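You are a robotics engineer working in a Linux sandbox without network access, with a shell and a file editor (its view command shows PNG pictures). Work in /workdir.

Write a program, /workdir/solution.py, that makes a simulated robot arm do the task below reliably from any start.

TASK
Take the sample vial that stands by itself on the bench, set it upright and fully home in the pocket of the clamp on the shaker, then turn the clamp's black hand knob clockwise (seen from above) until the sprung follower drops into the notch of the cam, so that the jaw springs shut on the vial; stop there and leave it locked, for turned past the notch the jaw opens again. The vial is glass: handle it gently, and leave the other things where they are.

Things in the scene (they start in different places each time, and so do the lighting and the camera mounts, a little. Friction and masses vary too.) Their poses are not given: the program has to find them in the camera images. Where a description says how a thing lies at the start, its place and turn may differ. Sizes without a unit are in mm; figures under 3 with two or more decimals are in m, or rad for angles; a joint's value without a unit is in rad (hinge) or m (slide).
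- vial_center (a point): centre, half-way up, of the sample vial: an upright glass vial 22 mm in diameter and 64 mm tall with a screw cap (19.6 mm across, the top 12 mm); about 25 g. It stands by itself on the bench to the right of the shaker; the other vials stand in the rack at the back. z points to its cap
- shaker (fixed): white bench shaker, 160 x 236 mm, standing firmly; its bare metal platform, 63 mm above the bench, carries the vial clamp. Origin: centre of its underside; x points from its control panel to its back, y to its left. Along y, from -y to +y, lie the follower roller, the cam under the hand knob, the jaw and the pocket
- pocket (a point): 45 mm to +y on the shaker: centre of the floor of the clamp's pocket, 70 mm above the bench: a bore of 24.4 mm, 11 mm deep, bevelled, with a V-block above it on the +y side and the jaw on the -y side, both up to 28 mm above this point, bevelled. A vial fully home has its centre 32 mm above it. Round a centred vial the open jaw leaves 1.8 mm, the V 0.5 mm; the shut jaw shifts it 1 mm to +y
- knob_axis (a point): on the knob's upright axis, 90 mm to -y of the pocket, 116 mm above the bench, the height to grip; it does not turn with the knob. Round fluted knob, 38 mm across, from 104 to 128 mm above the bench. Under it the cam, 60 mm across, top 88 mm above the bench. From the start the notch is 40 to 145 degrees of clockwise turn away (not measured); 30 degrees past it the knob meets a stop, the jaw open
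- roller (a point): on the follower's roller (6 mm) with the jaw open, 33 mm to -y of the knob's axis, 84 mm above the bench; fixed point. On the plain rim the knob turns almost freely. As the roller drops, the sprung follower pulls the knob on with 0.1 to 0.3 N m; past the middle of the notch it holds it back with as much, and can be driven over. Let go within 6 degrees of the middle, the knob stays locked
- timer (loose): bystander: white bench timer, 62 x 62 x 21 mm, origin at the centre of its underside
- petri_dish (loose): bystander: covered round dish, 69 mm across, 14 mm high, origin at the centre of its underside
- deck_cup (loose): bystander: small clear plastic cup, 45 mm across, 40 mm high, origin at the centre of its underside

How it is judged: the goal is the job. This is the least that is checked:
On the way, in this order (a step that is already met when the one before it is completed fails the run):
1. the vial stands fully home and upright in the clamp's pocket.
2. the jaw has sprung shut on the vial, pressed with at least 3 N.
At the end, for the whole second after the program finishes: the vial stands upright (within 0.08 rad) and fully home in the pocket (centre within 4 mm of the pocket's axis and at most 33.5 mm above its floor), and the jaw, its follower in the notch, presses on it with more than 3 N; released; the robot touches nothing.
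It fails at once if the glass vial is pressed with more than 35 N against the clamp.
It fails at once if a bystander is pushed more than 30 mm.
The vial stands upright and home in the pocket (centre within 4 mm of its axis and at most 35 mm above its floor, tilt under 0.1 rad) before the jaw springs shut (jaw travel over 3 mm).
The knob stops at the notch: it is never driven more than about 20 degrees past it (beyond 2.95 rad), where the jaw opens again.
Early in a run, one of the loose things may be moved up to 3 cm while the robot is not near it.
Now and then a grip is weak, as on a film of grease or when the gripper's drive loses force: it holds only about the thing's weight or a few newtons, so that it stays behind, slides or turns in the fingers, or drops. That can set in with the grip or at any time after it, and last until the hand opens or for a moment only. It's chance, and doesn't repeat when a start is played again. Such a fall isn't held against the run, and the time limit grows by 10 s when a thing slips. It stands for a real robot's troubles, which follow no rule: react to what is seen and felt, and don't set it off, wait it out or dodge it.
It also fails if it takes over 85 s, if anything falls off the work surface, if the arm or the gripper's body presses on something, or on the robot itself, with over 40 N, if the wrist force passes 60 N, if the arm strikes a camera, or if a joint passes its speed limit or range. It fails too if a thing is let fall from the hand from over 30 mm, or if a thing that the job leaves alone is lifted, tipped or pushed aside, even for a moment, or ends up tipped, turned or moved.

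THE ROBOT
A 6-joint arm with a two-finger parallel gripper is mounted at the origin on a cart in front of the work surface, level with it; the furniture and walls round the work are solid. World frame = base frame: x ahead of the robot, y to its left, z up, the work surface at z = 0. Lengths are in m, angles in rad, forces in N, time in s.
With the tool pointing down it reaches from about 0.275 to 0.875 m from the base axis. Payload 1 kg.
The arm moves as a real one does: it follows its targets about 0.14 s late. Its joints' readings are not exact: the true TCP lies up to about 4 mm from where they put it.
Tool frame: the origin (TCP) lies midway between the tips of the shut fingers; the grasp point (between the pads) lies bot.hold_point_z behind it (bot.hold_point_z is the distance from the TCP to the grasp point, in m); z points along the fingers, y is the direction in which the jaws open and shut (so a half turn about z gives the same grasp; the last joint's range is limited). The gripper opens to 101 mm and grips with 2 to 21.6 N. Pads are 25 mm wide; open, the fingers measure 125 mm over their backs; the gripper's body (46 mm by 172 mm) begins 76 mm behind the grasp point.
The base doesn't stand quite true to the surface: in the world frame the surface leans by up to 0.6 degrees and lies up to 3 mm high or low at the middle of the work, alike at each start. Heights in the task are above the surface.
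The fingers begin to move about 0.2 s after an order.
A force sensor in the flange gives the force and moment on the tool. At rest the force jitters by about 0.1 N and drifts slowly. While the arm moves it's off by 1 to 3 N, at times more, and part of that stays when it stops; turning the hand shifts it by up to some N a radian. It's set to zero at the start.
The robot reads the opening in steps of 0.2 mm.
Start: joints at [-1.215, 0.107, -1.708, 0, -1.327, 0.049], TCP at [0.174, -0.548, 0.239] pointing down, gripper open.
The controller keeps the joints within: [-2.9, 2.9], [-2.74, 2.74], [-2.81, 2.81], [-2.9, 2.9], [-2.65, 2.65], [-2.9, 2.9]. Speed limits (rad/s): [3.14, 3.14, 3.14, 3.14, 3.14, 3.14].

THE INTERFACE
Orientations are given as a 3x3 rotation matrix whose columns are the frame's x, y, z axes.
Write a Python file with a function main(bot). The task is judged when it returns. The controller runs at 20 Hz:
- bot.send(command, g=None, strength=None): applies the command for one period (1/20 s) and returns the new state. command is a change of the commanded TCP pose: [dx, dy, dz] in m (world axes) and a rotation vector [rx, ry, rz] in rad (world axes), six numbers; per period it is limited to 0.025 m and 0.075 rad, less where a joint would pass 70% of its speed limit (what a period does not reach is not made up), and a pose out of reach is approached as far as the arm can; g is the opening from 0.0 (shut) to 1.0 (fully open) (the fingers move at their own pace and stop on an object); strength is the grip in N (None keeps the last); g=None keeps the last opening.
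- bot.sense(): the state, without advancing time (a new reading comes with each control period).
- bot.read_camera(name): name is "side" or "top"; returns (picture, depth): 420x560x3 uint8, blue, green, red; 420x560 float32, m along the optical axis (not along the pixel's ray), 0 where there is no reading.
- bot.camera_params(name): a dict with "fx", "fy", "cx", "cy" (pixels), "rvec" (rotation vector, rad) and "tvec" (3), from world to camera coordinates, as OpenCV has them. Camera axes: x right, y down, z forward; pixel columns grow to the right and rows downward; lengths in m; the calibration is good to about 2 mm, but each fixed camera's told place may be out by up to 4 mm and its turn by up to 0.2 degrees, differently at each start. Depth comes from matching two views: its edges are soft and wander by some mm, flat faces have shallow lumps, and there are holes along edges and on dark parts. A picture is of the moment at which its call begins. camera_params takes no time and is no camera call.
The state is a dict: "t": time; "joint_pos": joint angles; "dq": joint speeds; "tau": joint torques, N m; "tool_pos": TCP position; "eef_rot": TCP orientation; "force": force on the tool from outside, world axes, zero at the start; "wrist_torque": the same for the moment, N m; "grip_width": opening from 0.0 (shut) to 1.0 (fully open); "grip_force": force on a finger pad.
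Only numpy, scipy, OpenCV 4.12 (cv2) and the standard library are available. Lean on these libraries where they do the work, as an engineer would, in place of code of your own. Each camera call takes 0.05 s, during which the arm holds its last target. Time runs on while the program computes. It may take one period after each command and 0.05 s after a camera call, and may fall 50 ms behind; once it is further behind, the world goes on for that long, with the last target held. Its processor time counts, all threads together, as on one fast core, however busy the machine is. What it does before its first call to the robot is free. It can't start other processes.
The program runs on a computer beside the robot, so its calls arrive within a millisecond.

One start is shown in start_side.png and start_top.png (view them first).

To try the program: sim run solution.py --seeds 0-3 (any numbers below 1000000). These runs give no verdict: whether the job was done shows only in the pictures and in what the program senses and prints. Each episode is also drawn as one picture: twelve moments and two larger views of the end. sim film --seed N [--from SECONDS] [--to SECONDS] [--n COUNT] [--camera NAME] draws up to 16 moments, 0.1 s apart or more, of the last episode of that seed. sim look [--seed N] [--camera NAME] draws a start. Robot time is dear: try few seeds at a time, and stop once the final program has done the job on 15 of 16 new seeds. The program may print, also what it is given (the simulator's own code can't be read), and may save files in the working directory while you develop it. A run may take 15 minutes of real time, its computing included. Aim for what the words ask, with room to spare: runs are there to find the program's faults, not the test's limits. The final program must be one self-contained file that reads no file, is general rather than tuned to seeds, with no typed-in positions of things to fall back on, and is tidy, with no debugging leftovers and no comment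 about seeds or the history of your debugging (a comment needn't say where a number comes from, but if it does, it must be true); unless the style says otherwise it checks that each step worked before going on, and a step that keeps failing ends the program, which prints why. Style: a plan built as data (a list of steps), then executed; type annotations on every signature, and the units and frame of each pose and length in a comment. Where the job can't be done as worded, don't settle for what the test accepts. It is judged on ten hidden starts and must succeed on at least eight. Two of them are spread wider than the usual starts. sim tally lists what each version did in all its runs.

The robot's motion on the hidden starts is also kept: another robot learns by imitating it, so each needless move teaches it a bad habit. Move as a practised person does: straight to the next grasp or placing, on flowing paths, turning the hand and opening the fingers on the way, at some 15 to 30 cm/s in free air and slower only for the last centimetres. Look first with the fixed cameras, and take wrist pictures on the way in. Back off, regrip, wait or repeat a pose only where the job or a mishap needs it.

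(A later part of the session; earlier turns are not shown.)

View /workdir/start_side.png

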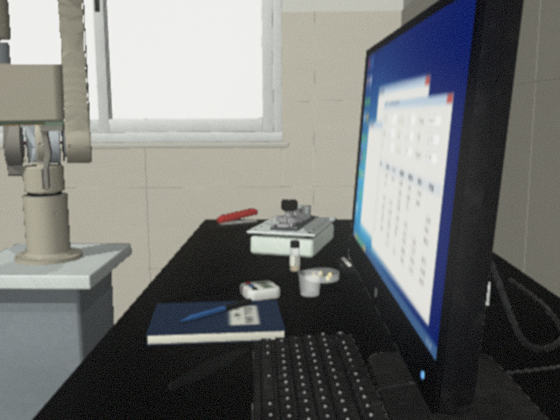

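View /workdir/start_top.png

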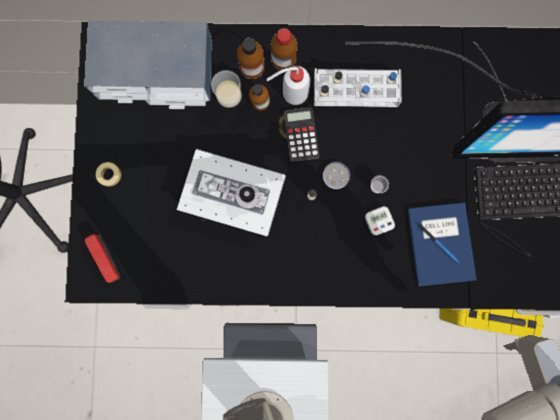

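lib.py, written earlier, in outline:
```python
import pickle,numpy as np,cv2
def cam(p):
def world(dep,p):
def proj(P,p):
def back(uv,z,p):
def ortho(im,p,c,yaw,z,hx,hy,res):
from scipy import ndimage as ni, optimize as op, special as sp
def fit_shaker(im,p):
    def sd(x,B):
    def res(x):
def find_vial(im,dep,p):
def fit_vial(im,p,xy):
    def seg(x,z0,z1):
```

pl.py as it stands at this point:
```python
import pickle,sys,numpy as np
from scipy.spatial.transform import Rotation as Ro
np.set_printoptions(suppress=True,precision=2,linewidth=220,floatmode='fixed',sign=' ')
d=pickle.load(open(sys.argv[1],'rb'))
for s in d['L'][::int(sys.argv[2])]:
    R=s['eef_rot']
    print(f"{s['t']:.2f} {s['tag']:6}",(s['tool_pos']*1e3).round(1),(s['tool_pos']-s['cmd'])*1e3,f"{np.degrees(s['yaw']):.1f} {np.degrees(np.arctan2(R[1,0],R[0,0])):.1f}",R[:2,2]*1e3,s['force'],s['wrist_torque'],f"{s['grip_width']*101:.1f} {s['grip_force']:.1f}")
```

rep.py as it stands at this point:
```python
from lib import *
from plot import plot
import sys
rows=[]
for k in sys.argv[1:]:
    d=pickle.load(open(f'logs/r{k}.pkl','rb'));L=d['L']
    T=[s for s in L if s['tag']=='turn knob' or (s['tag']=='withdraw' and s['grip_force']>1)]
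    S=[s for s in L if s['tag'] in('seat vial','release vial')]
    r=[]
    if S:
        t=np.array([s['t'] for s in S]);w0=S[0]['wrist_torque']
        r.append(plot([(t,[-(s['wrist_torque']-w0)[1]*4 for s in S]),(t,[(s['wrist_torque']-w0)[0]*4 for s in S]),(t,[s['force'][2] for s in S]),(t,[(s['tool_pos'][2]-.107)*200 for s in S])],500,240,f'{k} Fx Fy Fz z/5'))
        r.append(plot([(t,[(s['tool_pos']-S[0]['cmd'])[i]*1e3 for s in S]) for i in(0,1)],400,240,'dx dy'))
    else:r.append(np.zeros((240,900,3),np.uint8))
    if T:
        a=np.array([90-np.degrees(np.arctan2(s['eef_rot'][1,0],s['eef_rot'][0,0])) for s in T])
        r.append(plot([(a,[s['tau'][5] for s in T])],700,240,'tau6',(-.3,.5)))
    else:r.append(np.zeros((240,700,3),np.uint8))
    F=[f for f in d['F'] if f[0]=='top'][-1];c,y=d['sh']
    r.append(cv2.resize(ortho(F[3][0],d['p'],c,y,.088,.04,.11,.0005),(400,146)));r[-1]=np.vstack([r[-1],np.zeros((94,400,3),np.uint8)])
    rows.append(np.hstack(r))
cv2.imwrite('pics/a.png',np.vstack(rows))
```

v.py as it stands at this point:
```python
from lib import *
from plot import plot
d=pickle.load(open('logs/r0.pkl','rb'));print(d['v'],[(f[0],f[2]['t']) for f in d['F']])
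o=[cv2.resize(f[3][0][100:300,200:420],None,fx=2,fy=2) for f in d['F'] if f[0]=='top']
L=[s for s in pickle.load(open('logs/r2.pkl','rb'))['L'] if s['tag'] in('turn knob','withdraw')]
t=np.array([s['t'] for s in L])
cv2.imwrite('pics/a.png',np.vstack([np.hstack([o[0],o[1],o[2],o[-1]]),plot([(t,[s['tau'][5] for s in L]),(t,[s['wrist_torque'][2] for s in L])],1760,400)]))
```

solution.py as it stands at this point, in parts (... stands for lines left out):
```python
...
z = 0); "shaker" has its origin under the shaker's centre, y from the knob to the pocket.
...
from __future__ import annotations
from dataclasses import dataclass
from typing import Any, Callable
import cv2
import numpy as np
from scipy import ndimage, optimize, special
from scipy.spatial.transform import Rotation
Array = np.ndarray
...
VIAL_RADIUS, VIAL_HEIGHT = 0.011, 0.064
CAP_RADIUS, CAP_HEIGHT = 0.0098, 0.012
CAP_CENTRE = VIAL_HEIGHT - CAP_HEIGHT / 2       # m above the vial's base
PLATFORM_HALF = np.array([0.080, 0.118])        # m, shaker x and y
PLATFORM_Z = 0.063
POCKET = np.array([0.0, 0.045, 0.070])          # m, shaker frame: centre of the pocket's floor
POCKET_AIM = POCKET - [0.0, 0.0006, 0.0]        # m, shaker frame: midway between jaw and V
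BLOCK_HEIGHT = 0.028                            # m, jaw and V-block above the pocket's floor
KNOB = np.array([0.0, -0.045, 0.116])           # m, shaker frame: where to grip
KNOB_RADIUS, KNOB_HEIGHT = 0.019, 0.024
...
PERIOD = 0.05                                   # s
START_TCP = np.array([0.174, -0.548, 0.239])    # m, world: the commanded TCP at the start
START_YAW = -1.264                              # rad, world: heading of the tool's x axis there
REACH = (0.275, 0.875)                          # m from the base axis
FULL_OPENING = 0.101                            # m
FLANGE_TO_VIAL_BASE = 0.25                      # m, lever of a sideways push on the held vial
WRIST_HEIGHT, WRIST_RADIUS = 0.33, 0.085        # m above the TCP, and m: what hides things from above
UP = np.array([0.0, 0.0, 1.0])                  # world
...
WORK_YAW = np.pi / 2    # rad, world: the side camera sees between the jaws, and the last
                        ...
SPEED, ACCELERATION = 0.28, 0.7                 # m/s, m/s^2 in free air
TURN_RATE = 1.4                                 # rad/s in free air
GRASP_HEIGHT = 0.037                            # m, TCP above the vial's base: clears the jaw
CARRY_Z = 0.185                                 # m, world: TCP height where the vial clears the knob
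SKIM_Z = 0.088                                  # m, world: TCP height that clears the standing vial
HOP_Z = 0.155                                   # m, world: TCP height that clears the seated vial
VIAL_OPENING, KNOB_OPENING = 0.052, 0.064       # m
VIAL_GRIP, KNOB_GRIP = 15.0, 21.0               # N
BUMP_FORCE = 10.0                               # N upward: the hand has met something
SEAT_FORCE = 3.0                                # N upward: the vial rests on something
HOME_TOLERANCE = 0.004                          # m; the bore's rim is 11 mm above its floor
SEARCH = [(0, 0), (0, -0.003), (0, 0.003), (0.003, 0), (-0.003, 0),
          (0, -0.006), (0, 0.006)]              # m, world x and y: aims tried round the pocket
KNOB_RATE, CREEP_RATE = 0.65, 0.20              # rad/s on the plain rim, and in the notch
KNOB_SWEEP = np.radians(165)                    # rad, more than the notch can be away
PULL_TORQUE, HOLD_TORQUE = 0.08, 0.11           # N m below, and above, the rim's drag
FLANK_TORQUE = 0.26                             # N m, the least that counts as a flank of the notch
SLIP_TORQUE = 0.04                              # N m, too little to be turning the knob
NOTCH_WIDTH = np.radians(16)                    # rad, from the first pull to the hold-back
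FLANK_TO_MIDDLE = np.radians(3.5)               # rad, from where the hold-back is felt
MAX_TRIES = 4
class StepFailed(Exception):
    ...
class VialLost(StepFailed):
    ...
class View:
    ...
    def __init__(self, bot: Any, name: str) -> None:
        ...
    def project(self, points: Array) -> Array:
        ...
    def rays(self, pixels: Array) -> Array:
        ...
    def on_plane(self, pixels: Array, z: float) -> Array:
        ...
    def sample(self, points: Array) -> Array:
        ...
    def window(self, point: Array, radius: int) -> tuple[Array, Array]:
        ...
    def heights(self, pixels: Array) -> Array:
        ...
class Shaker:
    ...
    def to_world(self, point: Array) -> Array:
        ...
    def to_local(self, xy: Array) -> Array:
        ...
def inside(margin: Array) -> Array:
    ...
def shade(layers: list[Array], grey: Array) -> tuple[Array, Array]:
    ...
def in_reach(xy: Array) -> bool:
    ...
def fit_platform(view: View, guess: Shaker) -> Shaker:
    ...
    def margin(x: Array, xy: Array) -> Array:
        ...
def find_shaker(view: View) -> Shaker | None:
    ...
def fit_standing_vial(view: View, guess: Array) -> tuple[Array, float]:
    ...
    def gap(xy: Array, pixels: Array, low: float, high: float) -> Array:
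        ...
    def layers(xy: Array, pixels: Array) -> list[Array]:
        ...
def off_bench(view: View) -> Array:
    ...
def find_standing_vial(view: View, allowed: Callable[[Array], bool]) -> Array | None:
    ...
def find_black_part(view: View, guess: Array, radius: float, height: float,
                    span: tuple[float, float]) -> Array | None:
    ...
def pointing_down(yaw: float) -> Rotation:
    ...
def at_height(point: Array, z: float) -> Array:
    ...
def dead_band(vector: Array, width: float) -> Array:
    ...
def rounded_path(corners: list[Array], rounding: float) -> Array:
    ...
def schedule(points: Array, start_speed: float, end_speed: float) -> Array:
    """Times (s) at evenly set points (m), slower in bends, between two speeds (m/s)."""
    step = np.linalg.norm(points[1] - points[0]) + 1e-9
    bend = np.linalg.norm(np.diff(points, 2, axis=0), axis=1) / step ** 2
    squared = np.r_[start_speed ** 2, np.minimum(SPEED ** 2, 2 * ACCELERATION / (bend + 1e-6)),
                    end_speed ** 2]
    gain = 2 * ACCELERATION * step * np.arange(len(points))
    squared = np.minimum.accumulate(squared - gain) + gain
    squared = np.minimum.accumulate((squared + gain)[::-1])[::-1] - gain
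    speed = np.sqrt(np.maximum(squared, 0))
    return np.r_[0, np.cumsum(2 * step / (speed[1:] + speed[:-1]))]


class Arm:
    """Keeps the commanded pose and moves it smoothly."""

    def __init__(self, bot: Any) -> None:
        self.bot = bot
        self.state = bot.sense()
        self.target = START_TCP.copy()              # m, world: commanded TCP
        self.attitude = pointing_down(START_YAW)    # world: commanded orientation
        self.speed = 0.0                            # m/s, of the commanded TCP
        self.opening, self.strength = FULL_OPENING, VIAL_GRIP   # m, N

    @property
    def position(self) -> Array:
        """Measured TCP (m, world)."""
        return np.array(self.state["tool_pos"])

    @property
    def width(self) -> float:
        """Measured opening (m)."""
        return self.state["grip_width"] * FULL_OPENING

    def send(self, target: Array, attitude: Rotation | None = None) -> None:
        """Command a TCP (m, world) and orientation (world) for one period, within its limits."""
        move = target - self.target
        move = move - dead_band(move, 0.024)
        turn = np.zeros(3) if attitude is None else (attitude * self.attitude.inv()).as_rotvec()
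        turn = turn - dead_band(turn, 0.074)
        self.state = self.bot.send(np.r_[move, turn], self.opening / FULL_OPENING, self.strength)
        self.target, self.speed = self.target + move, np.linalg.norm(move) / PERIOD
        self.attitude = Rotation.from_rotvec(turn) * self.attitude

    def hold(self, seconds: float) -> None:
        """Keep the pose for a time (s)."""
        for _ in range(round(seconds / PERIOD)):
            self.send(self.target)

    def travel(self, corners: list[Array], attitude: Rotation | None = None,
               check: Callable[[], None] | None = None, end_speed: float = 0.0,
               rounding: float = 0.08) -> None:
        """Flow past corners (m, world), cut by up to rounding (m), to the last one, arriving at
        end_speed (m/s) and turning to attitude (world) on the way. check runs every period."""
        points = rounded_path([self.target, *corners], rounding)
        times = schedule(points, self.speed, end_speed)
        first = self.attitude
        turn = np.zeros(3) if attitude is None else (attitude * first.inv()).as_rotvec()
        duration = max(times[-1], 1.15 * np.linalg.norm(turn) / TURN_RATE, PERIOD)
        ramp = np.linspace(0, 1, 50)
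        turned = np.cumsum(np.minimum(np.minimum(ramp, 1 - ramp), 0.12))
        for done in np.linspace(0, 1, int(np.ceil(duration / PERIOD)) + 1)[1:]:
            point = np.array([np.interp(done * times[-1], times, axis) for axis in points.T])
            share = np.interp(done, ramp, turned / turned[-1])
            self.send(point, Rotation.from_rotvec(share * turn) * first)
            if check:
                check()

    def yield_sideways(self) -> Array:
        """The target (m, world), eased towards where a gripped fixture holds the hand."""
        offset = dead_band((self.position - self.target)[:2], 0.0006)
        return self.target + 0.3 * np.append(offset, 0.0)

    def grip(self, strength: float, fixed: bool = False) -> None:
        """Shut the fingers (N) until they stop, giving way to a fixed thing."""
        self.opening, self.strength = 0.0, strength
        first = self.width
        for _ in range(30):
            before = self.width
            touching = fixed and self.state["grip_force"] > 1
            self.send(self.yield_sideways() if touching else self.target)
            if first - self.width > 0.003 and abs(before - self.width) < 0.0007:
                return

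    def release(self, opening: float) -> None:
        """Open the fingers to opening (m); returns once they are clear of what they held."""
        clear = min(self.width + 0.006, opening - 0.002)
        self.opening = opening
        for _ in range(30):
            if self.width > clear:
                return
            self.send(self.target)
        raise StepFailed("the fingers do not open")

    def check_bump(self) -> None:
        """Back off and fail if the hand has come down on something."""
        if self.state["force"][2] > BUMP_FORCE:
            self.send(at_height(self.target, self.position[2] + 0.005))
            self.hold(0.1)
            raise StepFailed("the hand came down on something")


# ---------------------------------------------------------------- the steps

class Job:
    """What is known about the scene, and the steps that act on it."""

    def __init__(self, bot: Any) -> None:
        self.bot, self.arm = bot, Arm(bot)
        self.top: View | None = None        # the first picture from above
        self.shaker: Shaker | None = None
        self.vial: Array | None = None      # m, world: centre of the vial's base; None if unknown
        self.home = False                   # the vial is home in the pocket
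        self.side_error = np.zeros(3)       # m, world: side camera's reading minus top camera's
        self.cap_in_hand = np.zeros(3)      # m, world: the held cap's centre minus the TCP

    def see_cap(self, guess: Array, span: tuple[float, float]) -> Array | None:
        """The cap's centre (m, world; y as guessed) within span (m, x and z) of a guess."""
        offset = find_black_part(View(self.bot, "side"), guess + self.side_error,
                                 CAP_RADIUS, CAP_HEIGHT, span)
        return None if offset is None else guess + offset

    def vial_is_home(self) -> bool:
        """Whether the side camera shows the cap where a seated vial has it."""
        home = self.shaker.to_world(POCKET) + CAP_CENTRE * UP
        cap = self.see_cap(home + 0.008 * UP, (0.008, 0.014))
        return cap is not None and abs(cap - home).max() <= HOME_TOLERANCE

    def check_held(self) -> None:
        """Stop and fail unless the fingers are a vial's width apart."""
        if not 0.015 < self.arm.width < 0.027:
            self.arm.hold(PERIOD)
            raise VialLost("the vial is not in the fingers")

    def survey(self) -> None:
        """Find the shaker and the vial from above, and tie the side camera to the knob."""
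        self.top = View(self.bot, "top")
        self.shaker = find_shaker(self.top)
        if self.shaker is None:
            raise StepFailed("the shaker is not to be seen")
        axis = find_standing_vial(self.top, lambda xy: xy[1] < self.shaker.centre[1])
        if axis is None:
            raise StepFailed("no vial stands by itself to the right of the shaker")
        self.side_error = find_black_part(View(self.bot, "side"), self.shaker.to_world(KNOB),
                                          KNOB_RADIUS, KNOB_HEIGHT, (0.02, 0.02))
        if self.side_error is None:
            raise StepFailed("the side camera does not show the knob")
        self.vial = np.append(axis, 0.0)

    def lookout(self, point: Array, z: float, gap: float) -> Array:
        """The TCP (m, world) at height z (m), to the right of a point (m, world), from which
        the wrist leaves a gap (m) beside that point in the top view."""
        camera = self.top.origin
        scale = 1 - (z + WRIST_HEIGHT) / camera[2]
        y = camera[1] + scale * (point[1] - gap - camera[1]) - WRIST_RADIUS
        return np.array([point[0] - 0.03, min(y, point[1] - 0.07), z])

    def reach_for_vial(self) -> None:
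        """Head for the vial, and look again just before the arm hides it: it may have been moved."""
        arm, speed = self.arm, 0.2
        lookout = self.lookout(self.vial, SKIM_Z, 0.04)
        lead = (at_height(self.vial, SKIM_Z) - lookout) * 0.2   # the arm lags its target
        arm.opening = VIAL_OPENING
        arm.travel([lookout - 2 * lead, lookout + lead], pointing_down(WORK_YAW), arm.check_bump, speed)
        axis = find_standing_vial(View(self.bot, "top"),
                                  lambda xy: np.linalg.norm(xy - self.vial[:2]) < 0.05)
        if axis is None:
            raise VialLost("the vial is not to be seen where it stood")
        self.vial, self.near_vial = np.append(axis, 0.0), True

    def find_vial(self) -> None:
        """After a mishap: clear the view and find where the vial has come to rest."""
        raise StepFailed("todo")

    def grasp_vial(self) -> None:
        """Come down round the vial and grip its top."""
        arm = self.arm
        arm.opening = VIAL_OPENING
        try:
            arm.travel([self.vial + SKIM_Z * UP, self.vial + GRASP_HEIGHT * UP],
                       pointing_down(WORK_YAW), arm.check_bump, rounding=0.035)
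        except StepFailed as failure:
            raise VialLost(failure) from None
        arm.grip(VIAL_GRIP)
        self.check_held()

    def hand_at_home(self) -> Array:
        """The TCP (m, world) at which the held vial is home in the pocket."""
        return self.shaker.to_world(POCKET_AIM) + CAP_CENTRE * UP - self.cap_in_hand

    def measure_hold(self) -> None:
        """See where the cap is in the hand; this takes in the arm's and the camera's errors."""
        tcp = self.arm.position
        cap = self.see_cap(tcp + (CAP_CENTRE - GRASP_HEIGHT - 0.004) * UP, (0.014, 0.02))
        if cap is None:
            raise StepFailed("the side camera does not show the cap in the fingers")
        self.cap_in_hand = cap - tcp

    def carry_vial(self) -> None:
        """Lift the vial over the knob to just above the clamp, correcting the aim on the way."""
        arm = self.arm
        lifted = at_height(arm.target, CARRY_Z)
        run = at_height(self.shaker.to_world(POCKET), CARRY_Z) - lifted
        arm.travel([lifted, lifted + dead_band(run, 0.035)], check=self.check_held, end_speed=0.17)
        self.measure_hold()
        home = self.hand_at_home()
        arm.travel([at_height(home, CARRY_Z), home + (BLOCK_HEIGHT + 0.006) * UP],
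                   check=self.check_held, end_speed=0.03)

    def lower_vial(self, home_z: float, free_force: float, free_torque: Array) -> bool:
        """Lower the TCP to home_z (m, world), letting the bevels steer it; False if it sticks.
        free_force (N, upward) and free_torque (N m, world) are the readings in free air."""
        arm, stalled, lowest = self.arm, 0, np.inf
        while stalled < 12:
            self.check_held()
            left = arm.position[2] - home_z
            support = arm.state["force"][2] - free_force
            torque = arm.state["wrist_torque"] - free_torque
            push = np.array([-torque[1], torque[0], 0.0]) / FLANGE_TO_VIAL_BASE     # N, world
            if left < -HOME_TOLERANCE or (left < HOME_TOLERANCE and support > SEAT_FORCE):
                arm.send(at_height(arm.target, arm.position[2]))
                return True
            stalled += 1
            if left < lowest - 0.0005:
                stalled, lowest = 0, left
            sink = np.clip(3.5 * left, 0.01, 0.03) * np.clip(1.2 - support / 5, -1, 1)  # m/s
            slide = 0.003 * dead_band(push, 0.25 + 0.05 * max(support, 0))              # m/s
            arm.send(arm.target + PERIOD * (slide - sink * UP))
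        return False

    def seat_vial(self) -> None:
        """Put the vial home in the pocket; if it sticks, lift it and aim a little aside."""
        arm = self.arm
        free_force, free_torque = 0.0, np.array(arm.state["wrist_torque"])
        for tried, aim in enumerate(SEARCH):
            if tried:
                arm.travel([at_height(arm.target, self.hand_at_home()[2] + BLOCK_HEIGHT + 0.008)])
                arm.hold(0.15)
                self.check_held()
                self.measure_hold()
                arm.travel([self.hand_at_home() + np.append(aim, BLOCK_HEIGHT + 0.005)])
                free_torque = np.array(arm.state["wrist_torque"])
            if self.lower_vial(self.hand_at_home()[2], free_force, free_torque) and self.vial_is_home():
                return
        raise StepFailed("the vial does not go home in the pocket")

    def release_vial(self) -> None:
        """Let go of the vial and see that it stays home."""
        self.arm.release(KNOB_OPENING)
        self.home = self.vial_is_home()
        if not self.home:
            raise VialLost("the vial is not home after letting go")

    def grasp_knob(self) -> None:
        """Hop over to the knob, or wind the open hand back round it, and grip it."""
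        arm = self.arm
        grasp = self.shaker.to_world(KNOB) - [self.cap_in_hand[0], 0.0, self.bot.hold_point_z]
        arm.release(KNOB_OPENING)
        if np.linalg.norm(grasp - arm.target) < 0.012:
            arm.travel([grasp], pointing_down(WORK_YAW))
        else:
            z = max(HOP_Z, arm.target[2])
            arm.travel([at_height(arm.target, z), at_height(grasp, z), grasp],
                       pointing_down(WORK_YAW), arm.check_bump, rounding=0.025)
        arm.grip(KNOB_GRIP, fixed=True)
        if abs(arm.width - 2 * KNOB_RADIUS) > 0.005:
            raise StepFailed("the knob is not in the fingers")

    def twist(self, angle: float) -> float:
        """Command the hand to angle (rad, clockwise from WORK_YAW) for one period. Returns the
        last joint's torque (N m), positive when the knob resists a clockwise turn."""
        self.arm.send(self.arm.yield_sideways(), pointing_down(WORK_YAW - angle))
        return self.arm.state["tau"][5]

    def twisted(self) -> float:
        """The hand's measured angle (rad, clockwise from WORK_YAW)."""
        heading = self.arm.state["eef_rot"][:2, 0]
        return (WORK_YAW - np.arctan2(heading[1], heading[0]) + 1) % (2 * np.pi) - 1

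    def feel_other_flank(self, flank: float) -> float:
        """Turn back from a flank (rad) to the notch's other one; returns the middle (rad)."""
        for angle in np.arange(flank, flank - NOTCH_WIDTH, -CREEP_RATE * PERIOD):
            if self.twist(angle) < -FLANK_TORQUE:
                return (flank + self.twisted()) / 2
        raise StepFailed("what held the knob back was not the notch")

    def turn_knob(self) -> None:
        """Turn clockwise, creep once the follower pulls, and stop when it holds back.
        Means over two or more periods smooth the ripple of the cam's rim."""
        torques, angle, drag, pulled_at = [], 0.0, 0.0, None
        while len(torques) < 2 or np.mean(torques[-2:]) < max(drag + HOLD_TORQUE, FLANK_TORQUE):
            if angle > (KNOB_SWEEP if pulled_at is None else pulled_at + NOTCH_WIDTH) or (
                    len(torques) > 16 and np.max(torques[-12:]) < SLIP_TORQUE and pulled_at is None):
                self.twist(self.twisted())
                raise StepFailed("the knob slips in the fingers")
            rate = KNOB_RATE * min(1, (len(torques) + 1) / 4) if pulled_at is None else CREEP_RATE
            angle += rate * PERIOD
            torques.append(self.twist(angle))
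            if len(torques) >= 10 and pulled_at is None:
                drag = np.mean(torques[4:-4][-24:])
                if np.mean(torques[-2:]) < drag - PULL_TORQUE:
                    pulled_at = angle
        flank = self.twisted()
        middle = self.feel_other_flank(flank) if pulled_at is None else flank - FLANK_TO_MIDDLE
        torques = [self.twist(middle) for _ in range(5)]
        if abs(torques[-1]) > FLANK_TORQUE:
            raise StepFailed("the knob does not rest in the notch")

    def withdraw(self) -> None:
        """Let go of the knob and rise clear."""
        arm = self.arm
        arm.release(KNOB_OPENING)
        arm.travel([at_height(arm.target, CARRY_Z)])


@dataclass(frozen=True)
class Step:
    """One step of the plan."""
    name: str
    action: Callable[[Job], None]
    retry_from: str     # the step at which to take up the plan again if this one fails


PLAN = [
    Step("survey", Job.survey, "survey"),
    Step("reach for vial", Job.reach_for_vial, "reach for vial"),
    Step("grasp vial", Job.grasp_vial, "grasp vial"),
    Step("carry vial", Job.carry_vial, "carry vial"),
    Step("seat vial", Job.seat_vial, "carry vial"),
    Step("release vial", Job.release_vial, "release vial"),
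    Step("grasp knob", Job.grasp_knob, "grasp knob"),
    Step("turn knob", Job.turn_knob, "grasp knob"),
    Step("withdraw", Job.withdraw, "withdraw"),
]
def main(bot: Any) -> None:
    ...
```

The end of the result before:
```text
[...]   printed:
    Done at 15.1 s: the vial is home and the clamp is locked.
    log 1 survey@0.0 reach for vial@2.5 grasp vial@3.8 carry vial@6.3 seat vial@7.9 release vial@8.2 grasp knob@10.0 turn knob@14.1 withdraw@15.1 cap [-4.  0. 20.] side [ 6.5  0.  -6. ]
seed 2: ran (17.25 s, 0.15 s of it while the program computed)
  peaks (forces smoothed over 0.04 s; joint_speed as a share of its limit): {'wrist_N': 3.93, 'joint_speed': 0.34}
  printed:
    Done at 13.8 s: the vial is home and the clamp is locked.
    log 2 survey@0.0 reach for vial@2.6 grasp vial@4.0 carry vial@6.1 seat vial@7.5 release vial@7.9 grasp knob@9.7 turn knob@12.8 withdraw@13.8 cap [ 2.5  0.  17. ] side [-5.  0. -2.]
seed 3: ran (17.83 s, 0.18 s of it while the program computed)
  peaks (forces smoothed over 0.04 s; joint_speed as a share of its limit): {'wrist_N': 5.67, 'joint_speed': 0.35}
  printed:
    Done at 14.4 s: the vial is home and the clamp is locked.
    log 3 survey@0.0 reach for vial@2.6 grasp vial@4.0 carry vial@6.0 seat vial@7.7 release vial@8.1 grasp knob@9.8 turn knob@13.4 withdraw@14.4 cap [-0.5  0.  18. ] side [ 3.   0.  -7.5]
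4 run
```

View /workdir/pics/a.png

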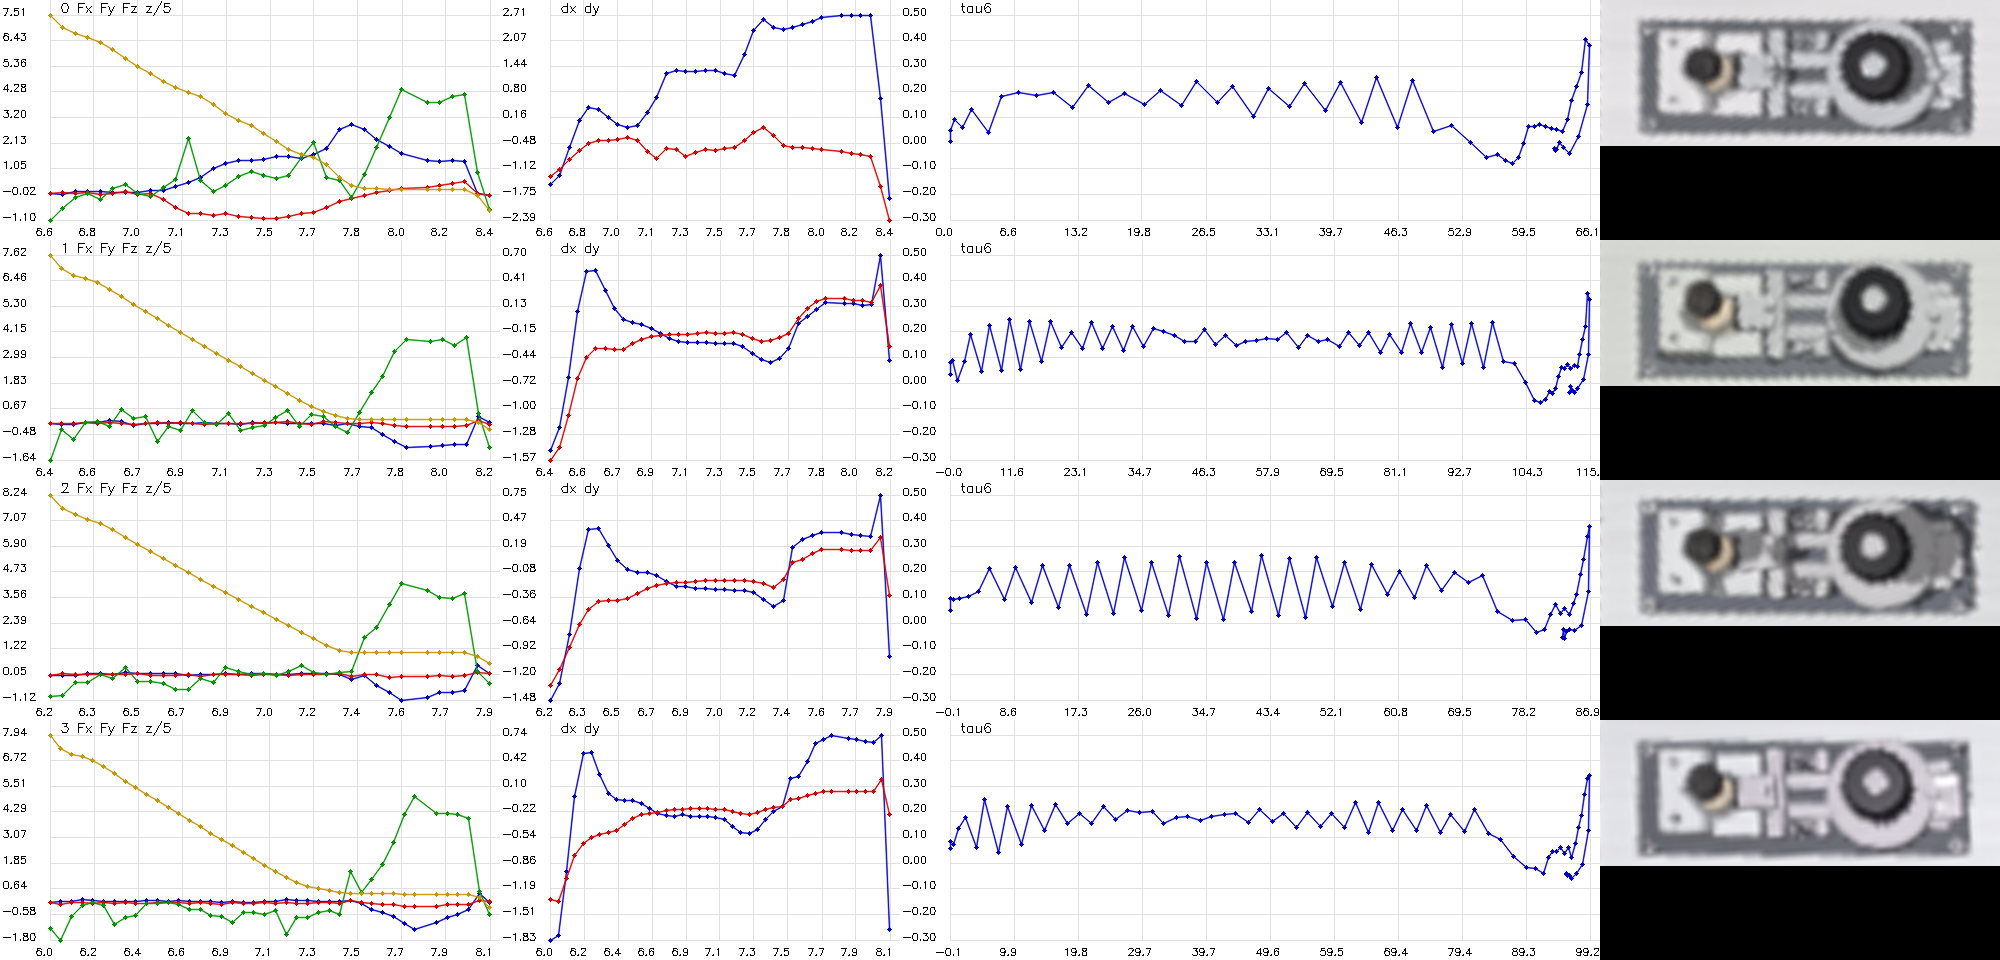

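```bash
cd /workdir; cat > v.py <<'E'
from lib import *
import sys
o=[];o2=[]
for k in sys.argv[1:]:
    d=pickle.load(open(f'logs/r{k}.pkl','rb'));L=d['L']
    f=[f for f in d['F'] if f[1]=='carry vial'][0];s=f[2]
    print(k,s['grip_width']*101,s['grip_force'],[round(x['grip_width']*101,1) for x in L if x['tag']=='grasp vial'][-5:])
    X,Z=np.meshgrid(np.arange(-.035,.035,.00015),np.arange(.05,-.055,-.00015))
    uv=proj(s['tool_pos']+d['side']+np.stack([X,0*X,Z],-1),d['ps']).astype(np.float32)
    im=cv2.remap(cv2.GaussianBlur(f[3][0],(3,3),.5),uv[...,0],uv[...,1],cv2.INTER_CUBIC);im=np.clip(im*(130/np.median(im)),0,255).astype(np.uint8)
    o.append(im)
    f=[f for f in d['F'] if f[1]=='reach for vial'][0];u,v=proj(d['v'],d['p']).astype(int)
    print('  look',(f[2]['tool_pos']-d['v']).round(3))
    o2.append(cv2.resize(f[3][0][v-60:v+70,u-30:u+100],(im.shape[1],)*2))
cv2.imwrite('pics/a.png',np.vstack([np.hstack(o),np.hstack(o2)]))
E
python3 v.py 0 1 2 3; python3 pl.py logs/r0.pkl 1 | sed -n 44,135p | cut -c1-75
```

View /workdir/pics/a.png

```text
0 20.548898153662893 14.452456360889698 [36.4, 29.4, 22.3, 20.5, 20.5]
  look [-0.036 -0.076  0.086]
1 19.81500893388922 14.996168622728874 [36.4, 29.4, 22.3, 19.8, 19.8]
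  look [-0.058 -0.089  0.086]
2 19.081119714115545 14.999232074171687 [36.4, 29.4, 22.3, 20.3, 20.3]
  look [-0.047 -0.115  0.088]
3 19.57037919396466 15.006625182946891 [36.4, 29.4, 22.3, 20.1, 20.1]
  look [-0.056 -0.104  0.085]
2.46 reach for vial [ 472.60 -331.10   92.40] [-18.23 -20.01   2.82] 87.8 8
2.51 reach for vial [ 479.60 -323.40   89.70] [-16.38 -20.42   1.27] 89.3 8
2.56 reach for vial [ 486.00 -315.40   87.40] [-14.21 -20.85  -0.60] 90.0 8
2.61 reach for vial [ 491.50 -307.30   85.80] [-12.01 -20.38  -2.21] 90.0 8
2.71 grasp vial [ 500.70 -292.40   85.40] [ -6.36 -13.84  -2.63] 90.0 89.4 
2.76 grasp vial [ 503.30 -288.40   85.90] [ -8.03 -19.82  -2.13] 90.0 89.6 
2.81 grasp vial [ 505.40 -283.20   86.10] [-10.39 -25.02  -1.62] 90.0 89.7 
2.86 grasp vial [ 509.20 -273.90   86.20] [-10.43 -24.60   0.29] 90.0 89.8 
2.91 grasp vial [ 513.80 -263.90   86.10] [ -8.91 -21.93   4.11] 90.0 89.9 
2.96 grasp vial [ 518.20 -255.60   85.30] [ -6.87 -19.15   9.41] 90.0 90.0 
3.01 grasp vial [ 522.10 -248.20   83.20] [ -4.60 -15.48  15.63] 90.0 90.0 
3.06 grasp vial [ 525.50 -241.70   78.80] [ -1.89 -10.57  20.42] 90.0 90.1 
3.11 grasp vial [ 527.50 -236.90   71.80] [-0.02 -6.01 21.09] 90.0 90.1 [ 5
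3.16 grasp vial [ 527.40 -233.90   62.80] [-0.12 -2.95 18.14] 90.0 90.1 [ 2
3.21 grasp vial [ 526.00 -232.00   53.70] [-1.45 -1.13 13.22] 90.0 90.0 [-2
3.26 grasp vial [ 524.80 -231.10   46.00] [-2.64 -0.16  7.78] 90.0 90.0 [-5
3.31 grasp vial [ 524.50 -230.80   40.80] [-2.94  0.10  3.85] 90.0 90.0 [-6
3.36 grasp vial [ 525.00 -231.00   38.10] [-2.46 -0.10  1.06] 90.0 89.9 [-5
3.41 grasp vial [ 525.90 -231.40   37.00] [-1.61 -0.46 -0.02] 90.0 89.9 [-2
3.46 grasp vial [ 526.60 -231.60   36.80] [-0.88 -0.71 -0.16] 90.0 89.9 [-1
3.51 grasp vial [ 527.00 -231.70   37.00] [-0.50 -0.77 -0.04] 90.0 89.9 [-0
3.56 grasp vial [ 527.10 -231.60   37.00] [-0.34 -0.72 -0.05] 90.0 90.0 [ 0
3.61 grasp vial [ 527.20 -231.60   36.80] [-0.31 -0.66 -0.15] 90.0 90.0 [ 0
3.66 grasp vial [ 527.10 -231.50   36.80] [-0.36 -0.55 -0.20] 90.0 90.0 [ 0
3.71 grasp vial [ 527.30 -231.40   36.90] [-0.20 -0.53 -0.13] 90.0 90.0 [ 0
3.76 grasp vial [ 527.40 -231.40   37.00] [-0.09 -0.51 -0.05] 90.0 90.0 [ 0
3.81 grasp vial [ 527.50 -231.40   37.00] [-0.00 -0.49 -0.01] 90.0 90.0 [ 0
3.86 grasp vial [ 527.50 -231.40   37.00] [-0.00 -0.45 -0.04] 90.0 90.0 [ 0
3.91 carry vial [ 527.50 -231.30   37.00] [ 0.02 -0.42 -1.32] 90.0 90.0 [ 0
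3.96 carry vial [ 527.50 -231.30   37.00] [ 0.00 -0.40 -3.46] 90.0 90.0 [ 0
4.01 carry vial [ 526.90 -231.10   37.10] [-0.57 -0.13 -7.44] 90.0 90.0 [-0
4.06 carry vial [ 525.60 -230.50   38.10] [ -1.89   0.42 -12.40] 90.0 90.0 
4.11 carry vial [ 524.70 -230.20   40.70] [ -2.81   0.76 -17.34] 90.0 90.0 
4.16 carry vial [ 524.40 -230.10   45.50] [ -3.08   0.87 -21.73] 90.0 90.0 
4.21 carry vial [ 524.90 -230.20   52.70] [ -2.60   0.70 -25.50] 90.0 90.0 
4.26 carry vial [ 525.60 -230.50   61.80] [ -1.88   0.42 -29.00] 90.0 90.0 
4.31 carry vial [ 526.20 -230.70   72.40] [ -1.30   0.18 -32.05] 90.0 90.0 
4.36 carry vial [ 526.40 -230.80   84.20] [ -1.15  -0.49 -33.56] 90.0 90.0 
4.41 carry vial [ 526.60 -230.80   97.00] [ -1.20  -2.08 -32.40] 90.0 90.0 
4.46 carry vial [ 527.30 -230.60  110.20] [ -0.97  -4.42 -29.14] 90.0 90.0 
4.51 carry vial [ 528.20 -229.60  122.90] [ -0.69  -7.43 -26.33] 90.0 90.0 
4.56 carry vial [ 528.80 -227.60  134.30] [ -0.89 -10.35 -23.45] 90.0 89.9 
4.61 carry vial [ 529.10 -224.20  144.20] [ -1.59 -12.80 -20.44] 90.0 89.9 
4.66 carry vial [ 529.60 -219.80  153.10] [ -2.14 -15.02 -17.44] 90.0 89.9 
4.71 carry vial [ 530.50 -214.50  160.90] [ -2.44 -17.05 -14.22] 90.0 89.9 
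4.76 carry vial [ 531.60 -208.40  167.50] [ -2.74 -19.26 -11.47] 90.0 89.9 
4.81 carry vial [ 532.70 -201.30  172.70] [ -3.28 -22.00  -9.34] 90.0 89.9 
4.86 carry vial [ 533.70 -193.20  176.50] [ -4.03 -24.66  -7.47] 90.0 89.9 
4.91 carry vial [ 535.10 -183.90  179.60] [ -4.43 -26.31  -5.22] 90.0 90.0 
4.96 carry vial [ 537.40 -173.90  182.50] [ -4.09 -28.36  -2.52] 90.0 90.0 
5.01 carry vial [ 539.60 -163.30  184.70] [ -4.12 -31.14  -0.32] 90.0 90.0 
5.06 carry vial [ 541.60 -151.70  185.60] [ -4.32 -33.10   0.63] 90.0 90.0 
5.11 carry vial [ 543.40 -138.90  185.60] [ -4.70 -33.85   0.61] 90.0 90.0 
5.16 carry vial [ 545.20 -125.60  185.30] [ -5.13 -34.06   0.34] 90.0 90.0 
5.21 carry vial [ 547.30 -112.20  185.30] [ -5.26 -34.25   0.29] 90.0 90.0 
5.26 carry vial [549.60 -98.80 185.40] [ -5.20 -34.36   0.43] 90.0 90.0 [ 1
5.31 carry vial [551.90 -85.20 185.50] [ -5.15 -34.33   0.52] 90.0 90.0 [ 1
5.36 carry vial [554.00 -71.70 185.50] [ -5.30 -34.33   0.48] 90.0 90.0 [ 1
5.41 carry vial [555.40 -58.10 185.20] [ -6.12 -34.26   0.24] 90.0 90.0 [ 0
5.46 carry vial [557.50 -44.50 185.00] [ -6.26 -34.23  -0.03] 90.0 90.0 [ 0
5.51 carry vial [559.60 -31.10 184.90] [ -6.35 -34.29  -0.14] 90.0 90.0 [ 0
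5.56 carry vial [561.70 -17.60 184.90] [ -6.44 -34.32  -0.08] 90.0 90.0 [ 0
5.61 carry vial [564.00  -4.00 185.00] [ -6.34 -34.32  -0.02] 90.0 90.0 [ 0
5.66 carry vial [ 566.20    9.50  185.00] [ -6.37 -34.35  -0.04] 90.0 90.0 
5.71 carry vial [ 568.40   23.00  184.90] [ -6.45 -34.38  -0.11] 90.0 90.0 
5.76 carry vial [ 570.60   36.50  184.80] [ -6.48 -34.40  -0.19] 90.0 90.1 
5.81 carry vial [ 572.70   50.00  184.80] [ -6.53 -34.42  -0.24] 90.0 90.1 
5.86 carry vial [ 575.00   63.50  184.70] [ -6.54 -34.41  -0.29] 90.0 90.1 
5.91 carry vial [ 577.20   77.00  184.60] [ -6.36 -33.27  -0.36] 90.0 90.1 
5.96 carry vial [ 579.30   90.40  184.60] [ -5.95 -30.58  -0.44] 90.0 90.1 
6.01 carry vial [ 581.30  103.10  184.40] [ -5.44 -26.95  -0.55] 90.0 90.1 
6.11 carry vial [ 584.50  123.70  184.10] [ -2.27 -15.28  -0.81] 90.0 90.2 
6.16 carry vial [ 584.70  128.80  184.10] [ -2.07 -18.41   0.71] 90.0 90.1 
6.21 carry vial [ 585.70  134.40  184.00] [ -1.09 -19.37   4.11] 90.0 90.0 
6.26 carry vial [ 586.50  142.60  183.20] [ -0.29 -16.21   9.05] 90.0 90.0 
6.31 carry vial [ 586.70  150.10  181.00] [  0.00 -11.91  14.40] 90.0 90.1 
6.36 carry vial [ 587.30  155.50  176.70] [ 0.57 -8.10 17.78] 90.0 90.1 [ 3
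6.41 carry vial [ 587.70  159.30  170.50] [ 0.99 -4.68 17.90] 90.0 90.1 [ 3
6.46 carry vial [ 587.20  161.80  163.00] [ 0.48 -2.24 15.39] 90.0 90.0 [ 1
6.51 carry vial [ 586.20  162.70  155.50] [-0.57 -1.31 11.35] 90.0 90.0 [-1
6.56 carry vial [ 585.50  162.80  149.00] [-1.24 -1.27  7.04] 90.0 90.0 [-3
6.61 seat vial [ 585.20  162.70  144.50] [-1.52 -1.31  4.04] 90.0 90.0 [-4.
6.66 seat vial [ 585.50  162.90  142.00] [-1.29 -1.13  2.97] 90.0 90.0 [-3.
6.71 seat vial [ 586.10  163.10  140.70] [-0.59 -0.88  3.19] 90.0 89.9 [-1.
6.76 seat vial [ 586.80  163.40  139.80] [ 0.09 -0.67  3.83] 90.0 89.9 [ 0.
6.81 seat vial [ 587.20  163.50  138.70] [ 0.41 -0.50  4.23] 90.0 90.0 [ 1.
6.86 seat vial [ 587.10  163.60  137.20] [ 0.37 -0.41  4.22] 90.0 90.0 [ 1.
6.91 seat vial [ 586.90  163.60  135.50] [ 0.16 -0.40  3.98] 90.0 90.0 [ 1.
6.96 seat vial [ 586.70  163.60  133.80] [-0.01 -0.39  3.77] 90.0 90.0 [ 0.
7.01 seat vial [ 586.60  163.70  132.20] [-0.09 -0.34  3.65] 90.0 90.0 [ 0.
7.06 seat vial [ 586.70  163.60  130.70] [-0.04 -0.41  3.66] 90.0 90.0 [ 0.
7.11 seat vial [ 587.00  163.30  129.40] [ 0.27 -0.68  3.90] 90.0 90.0 [ 1.
```

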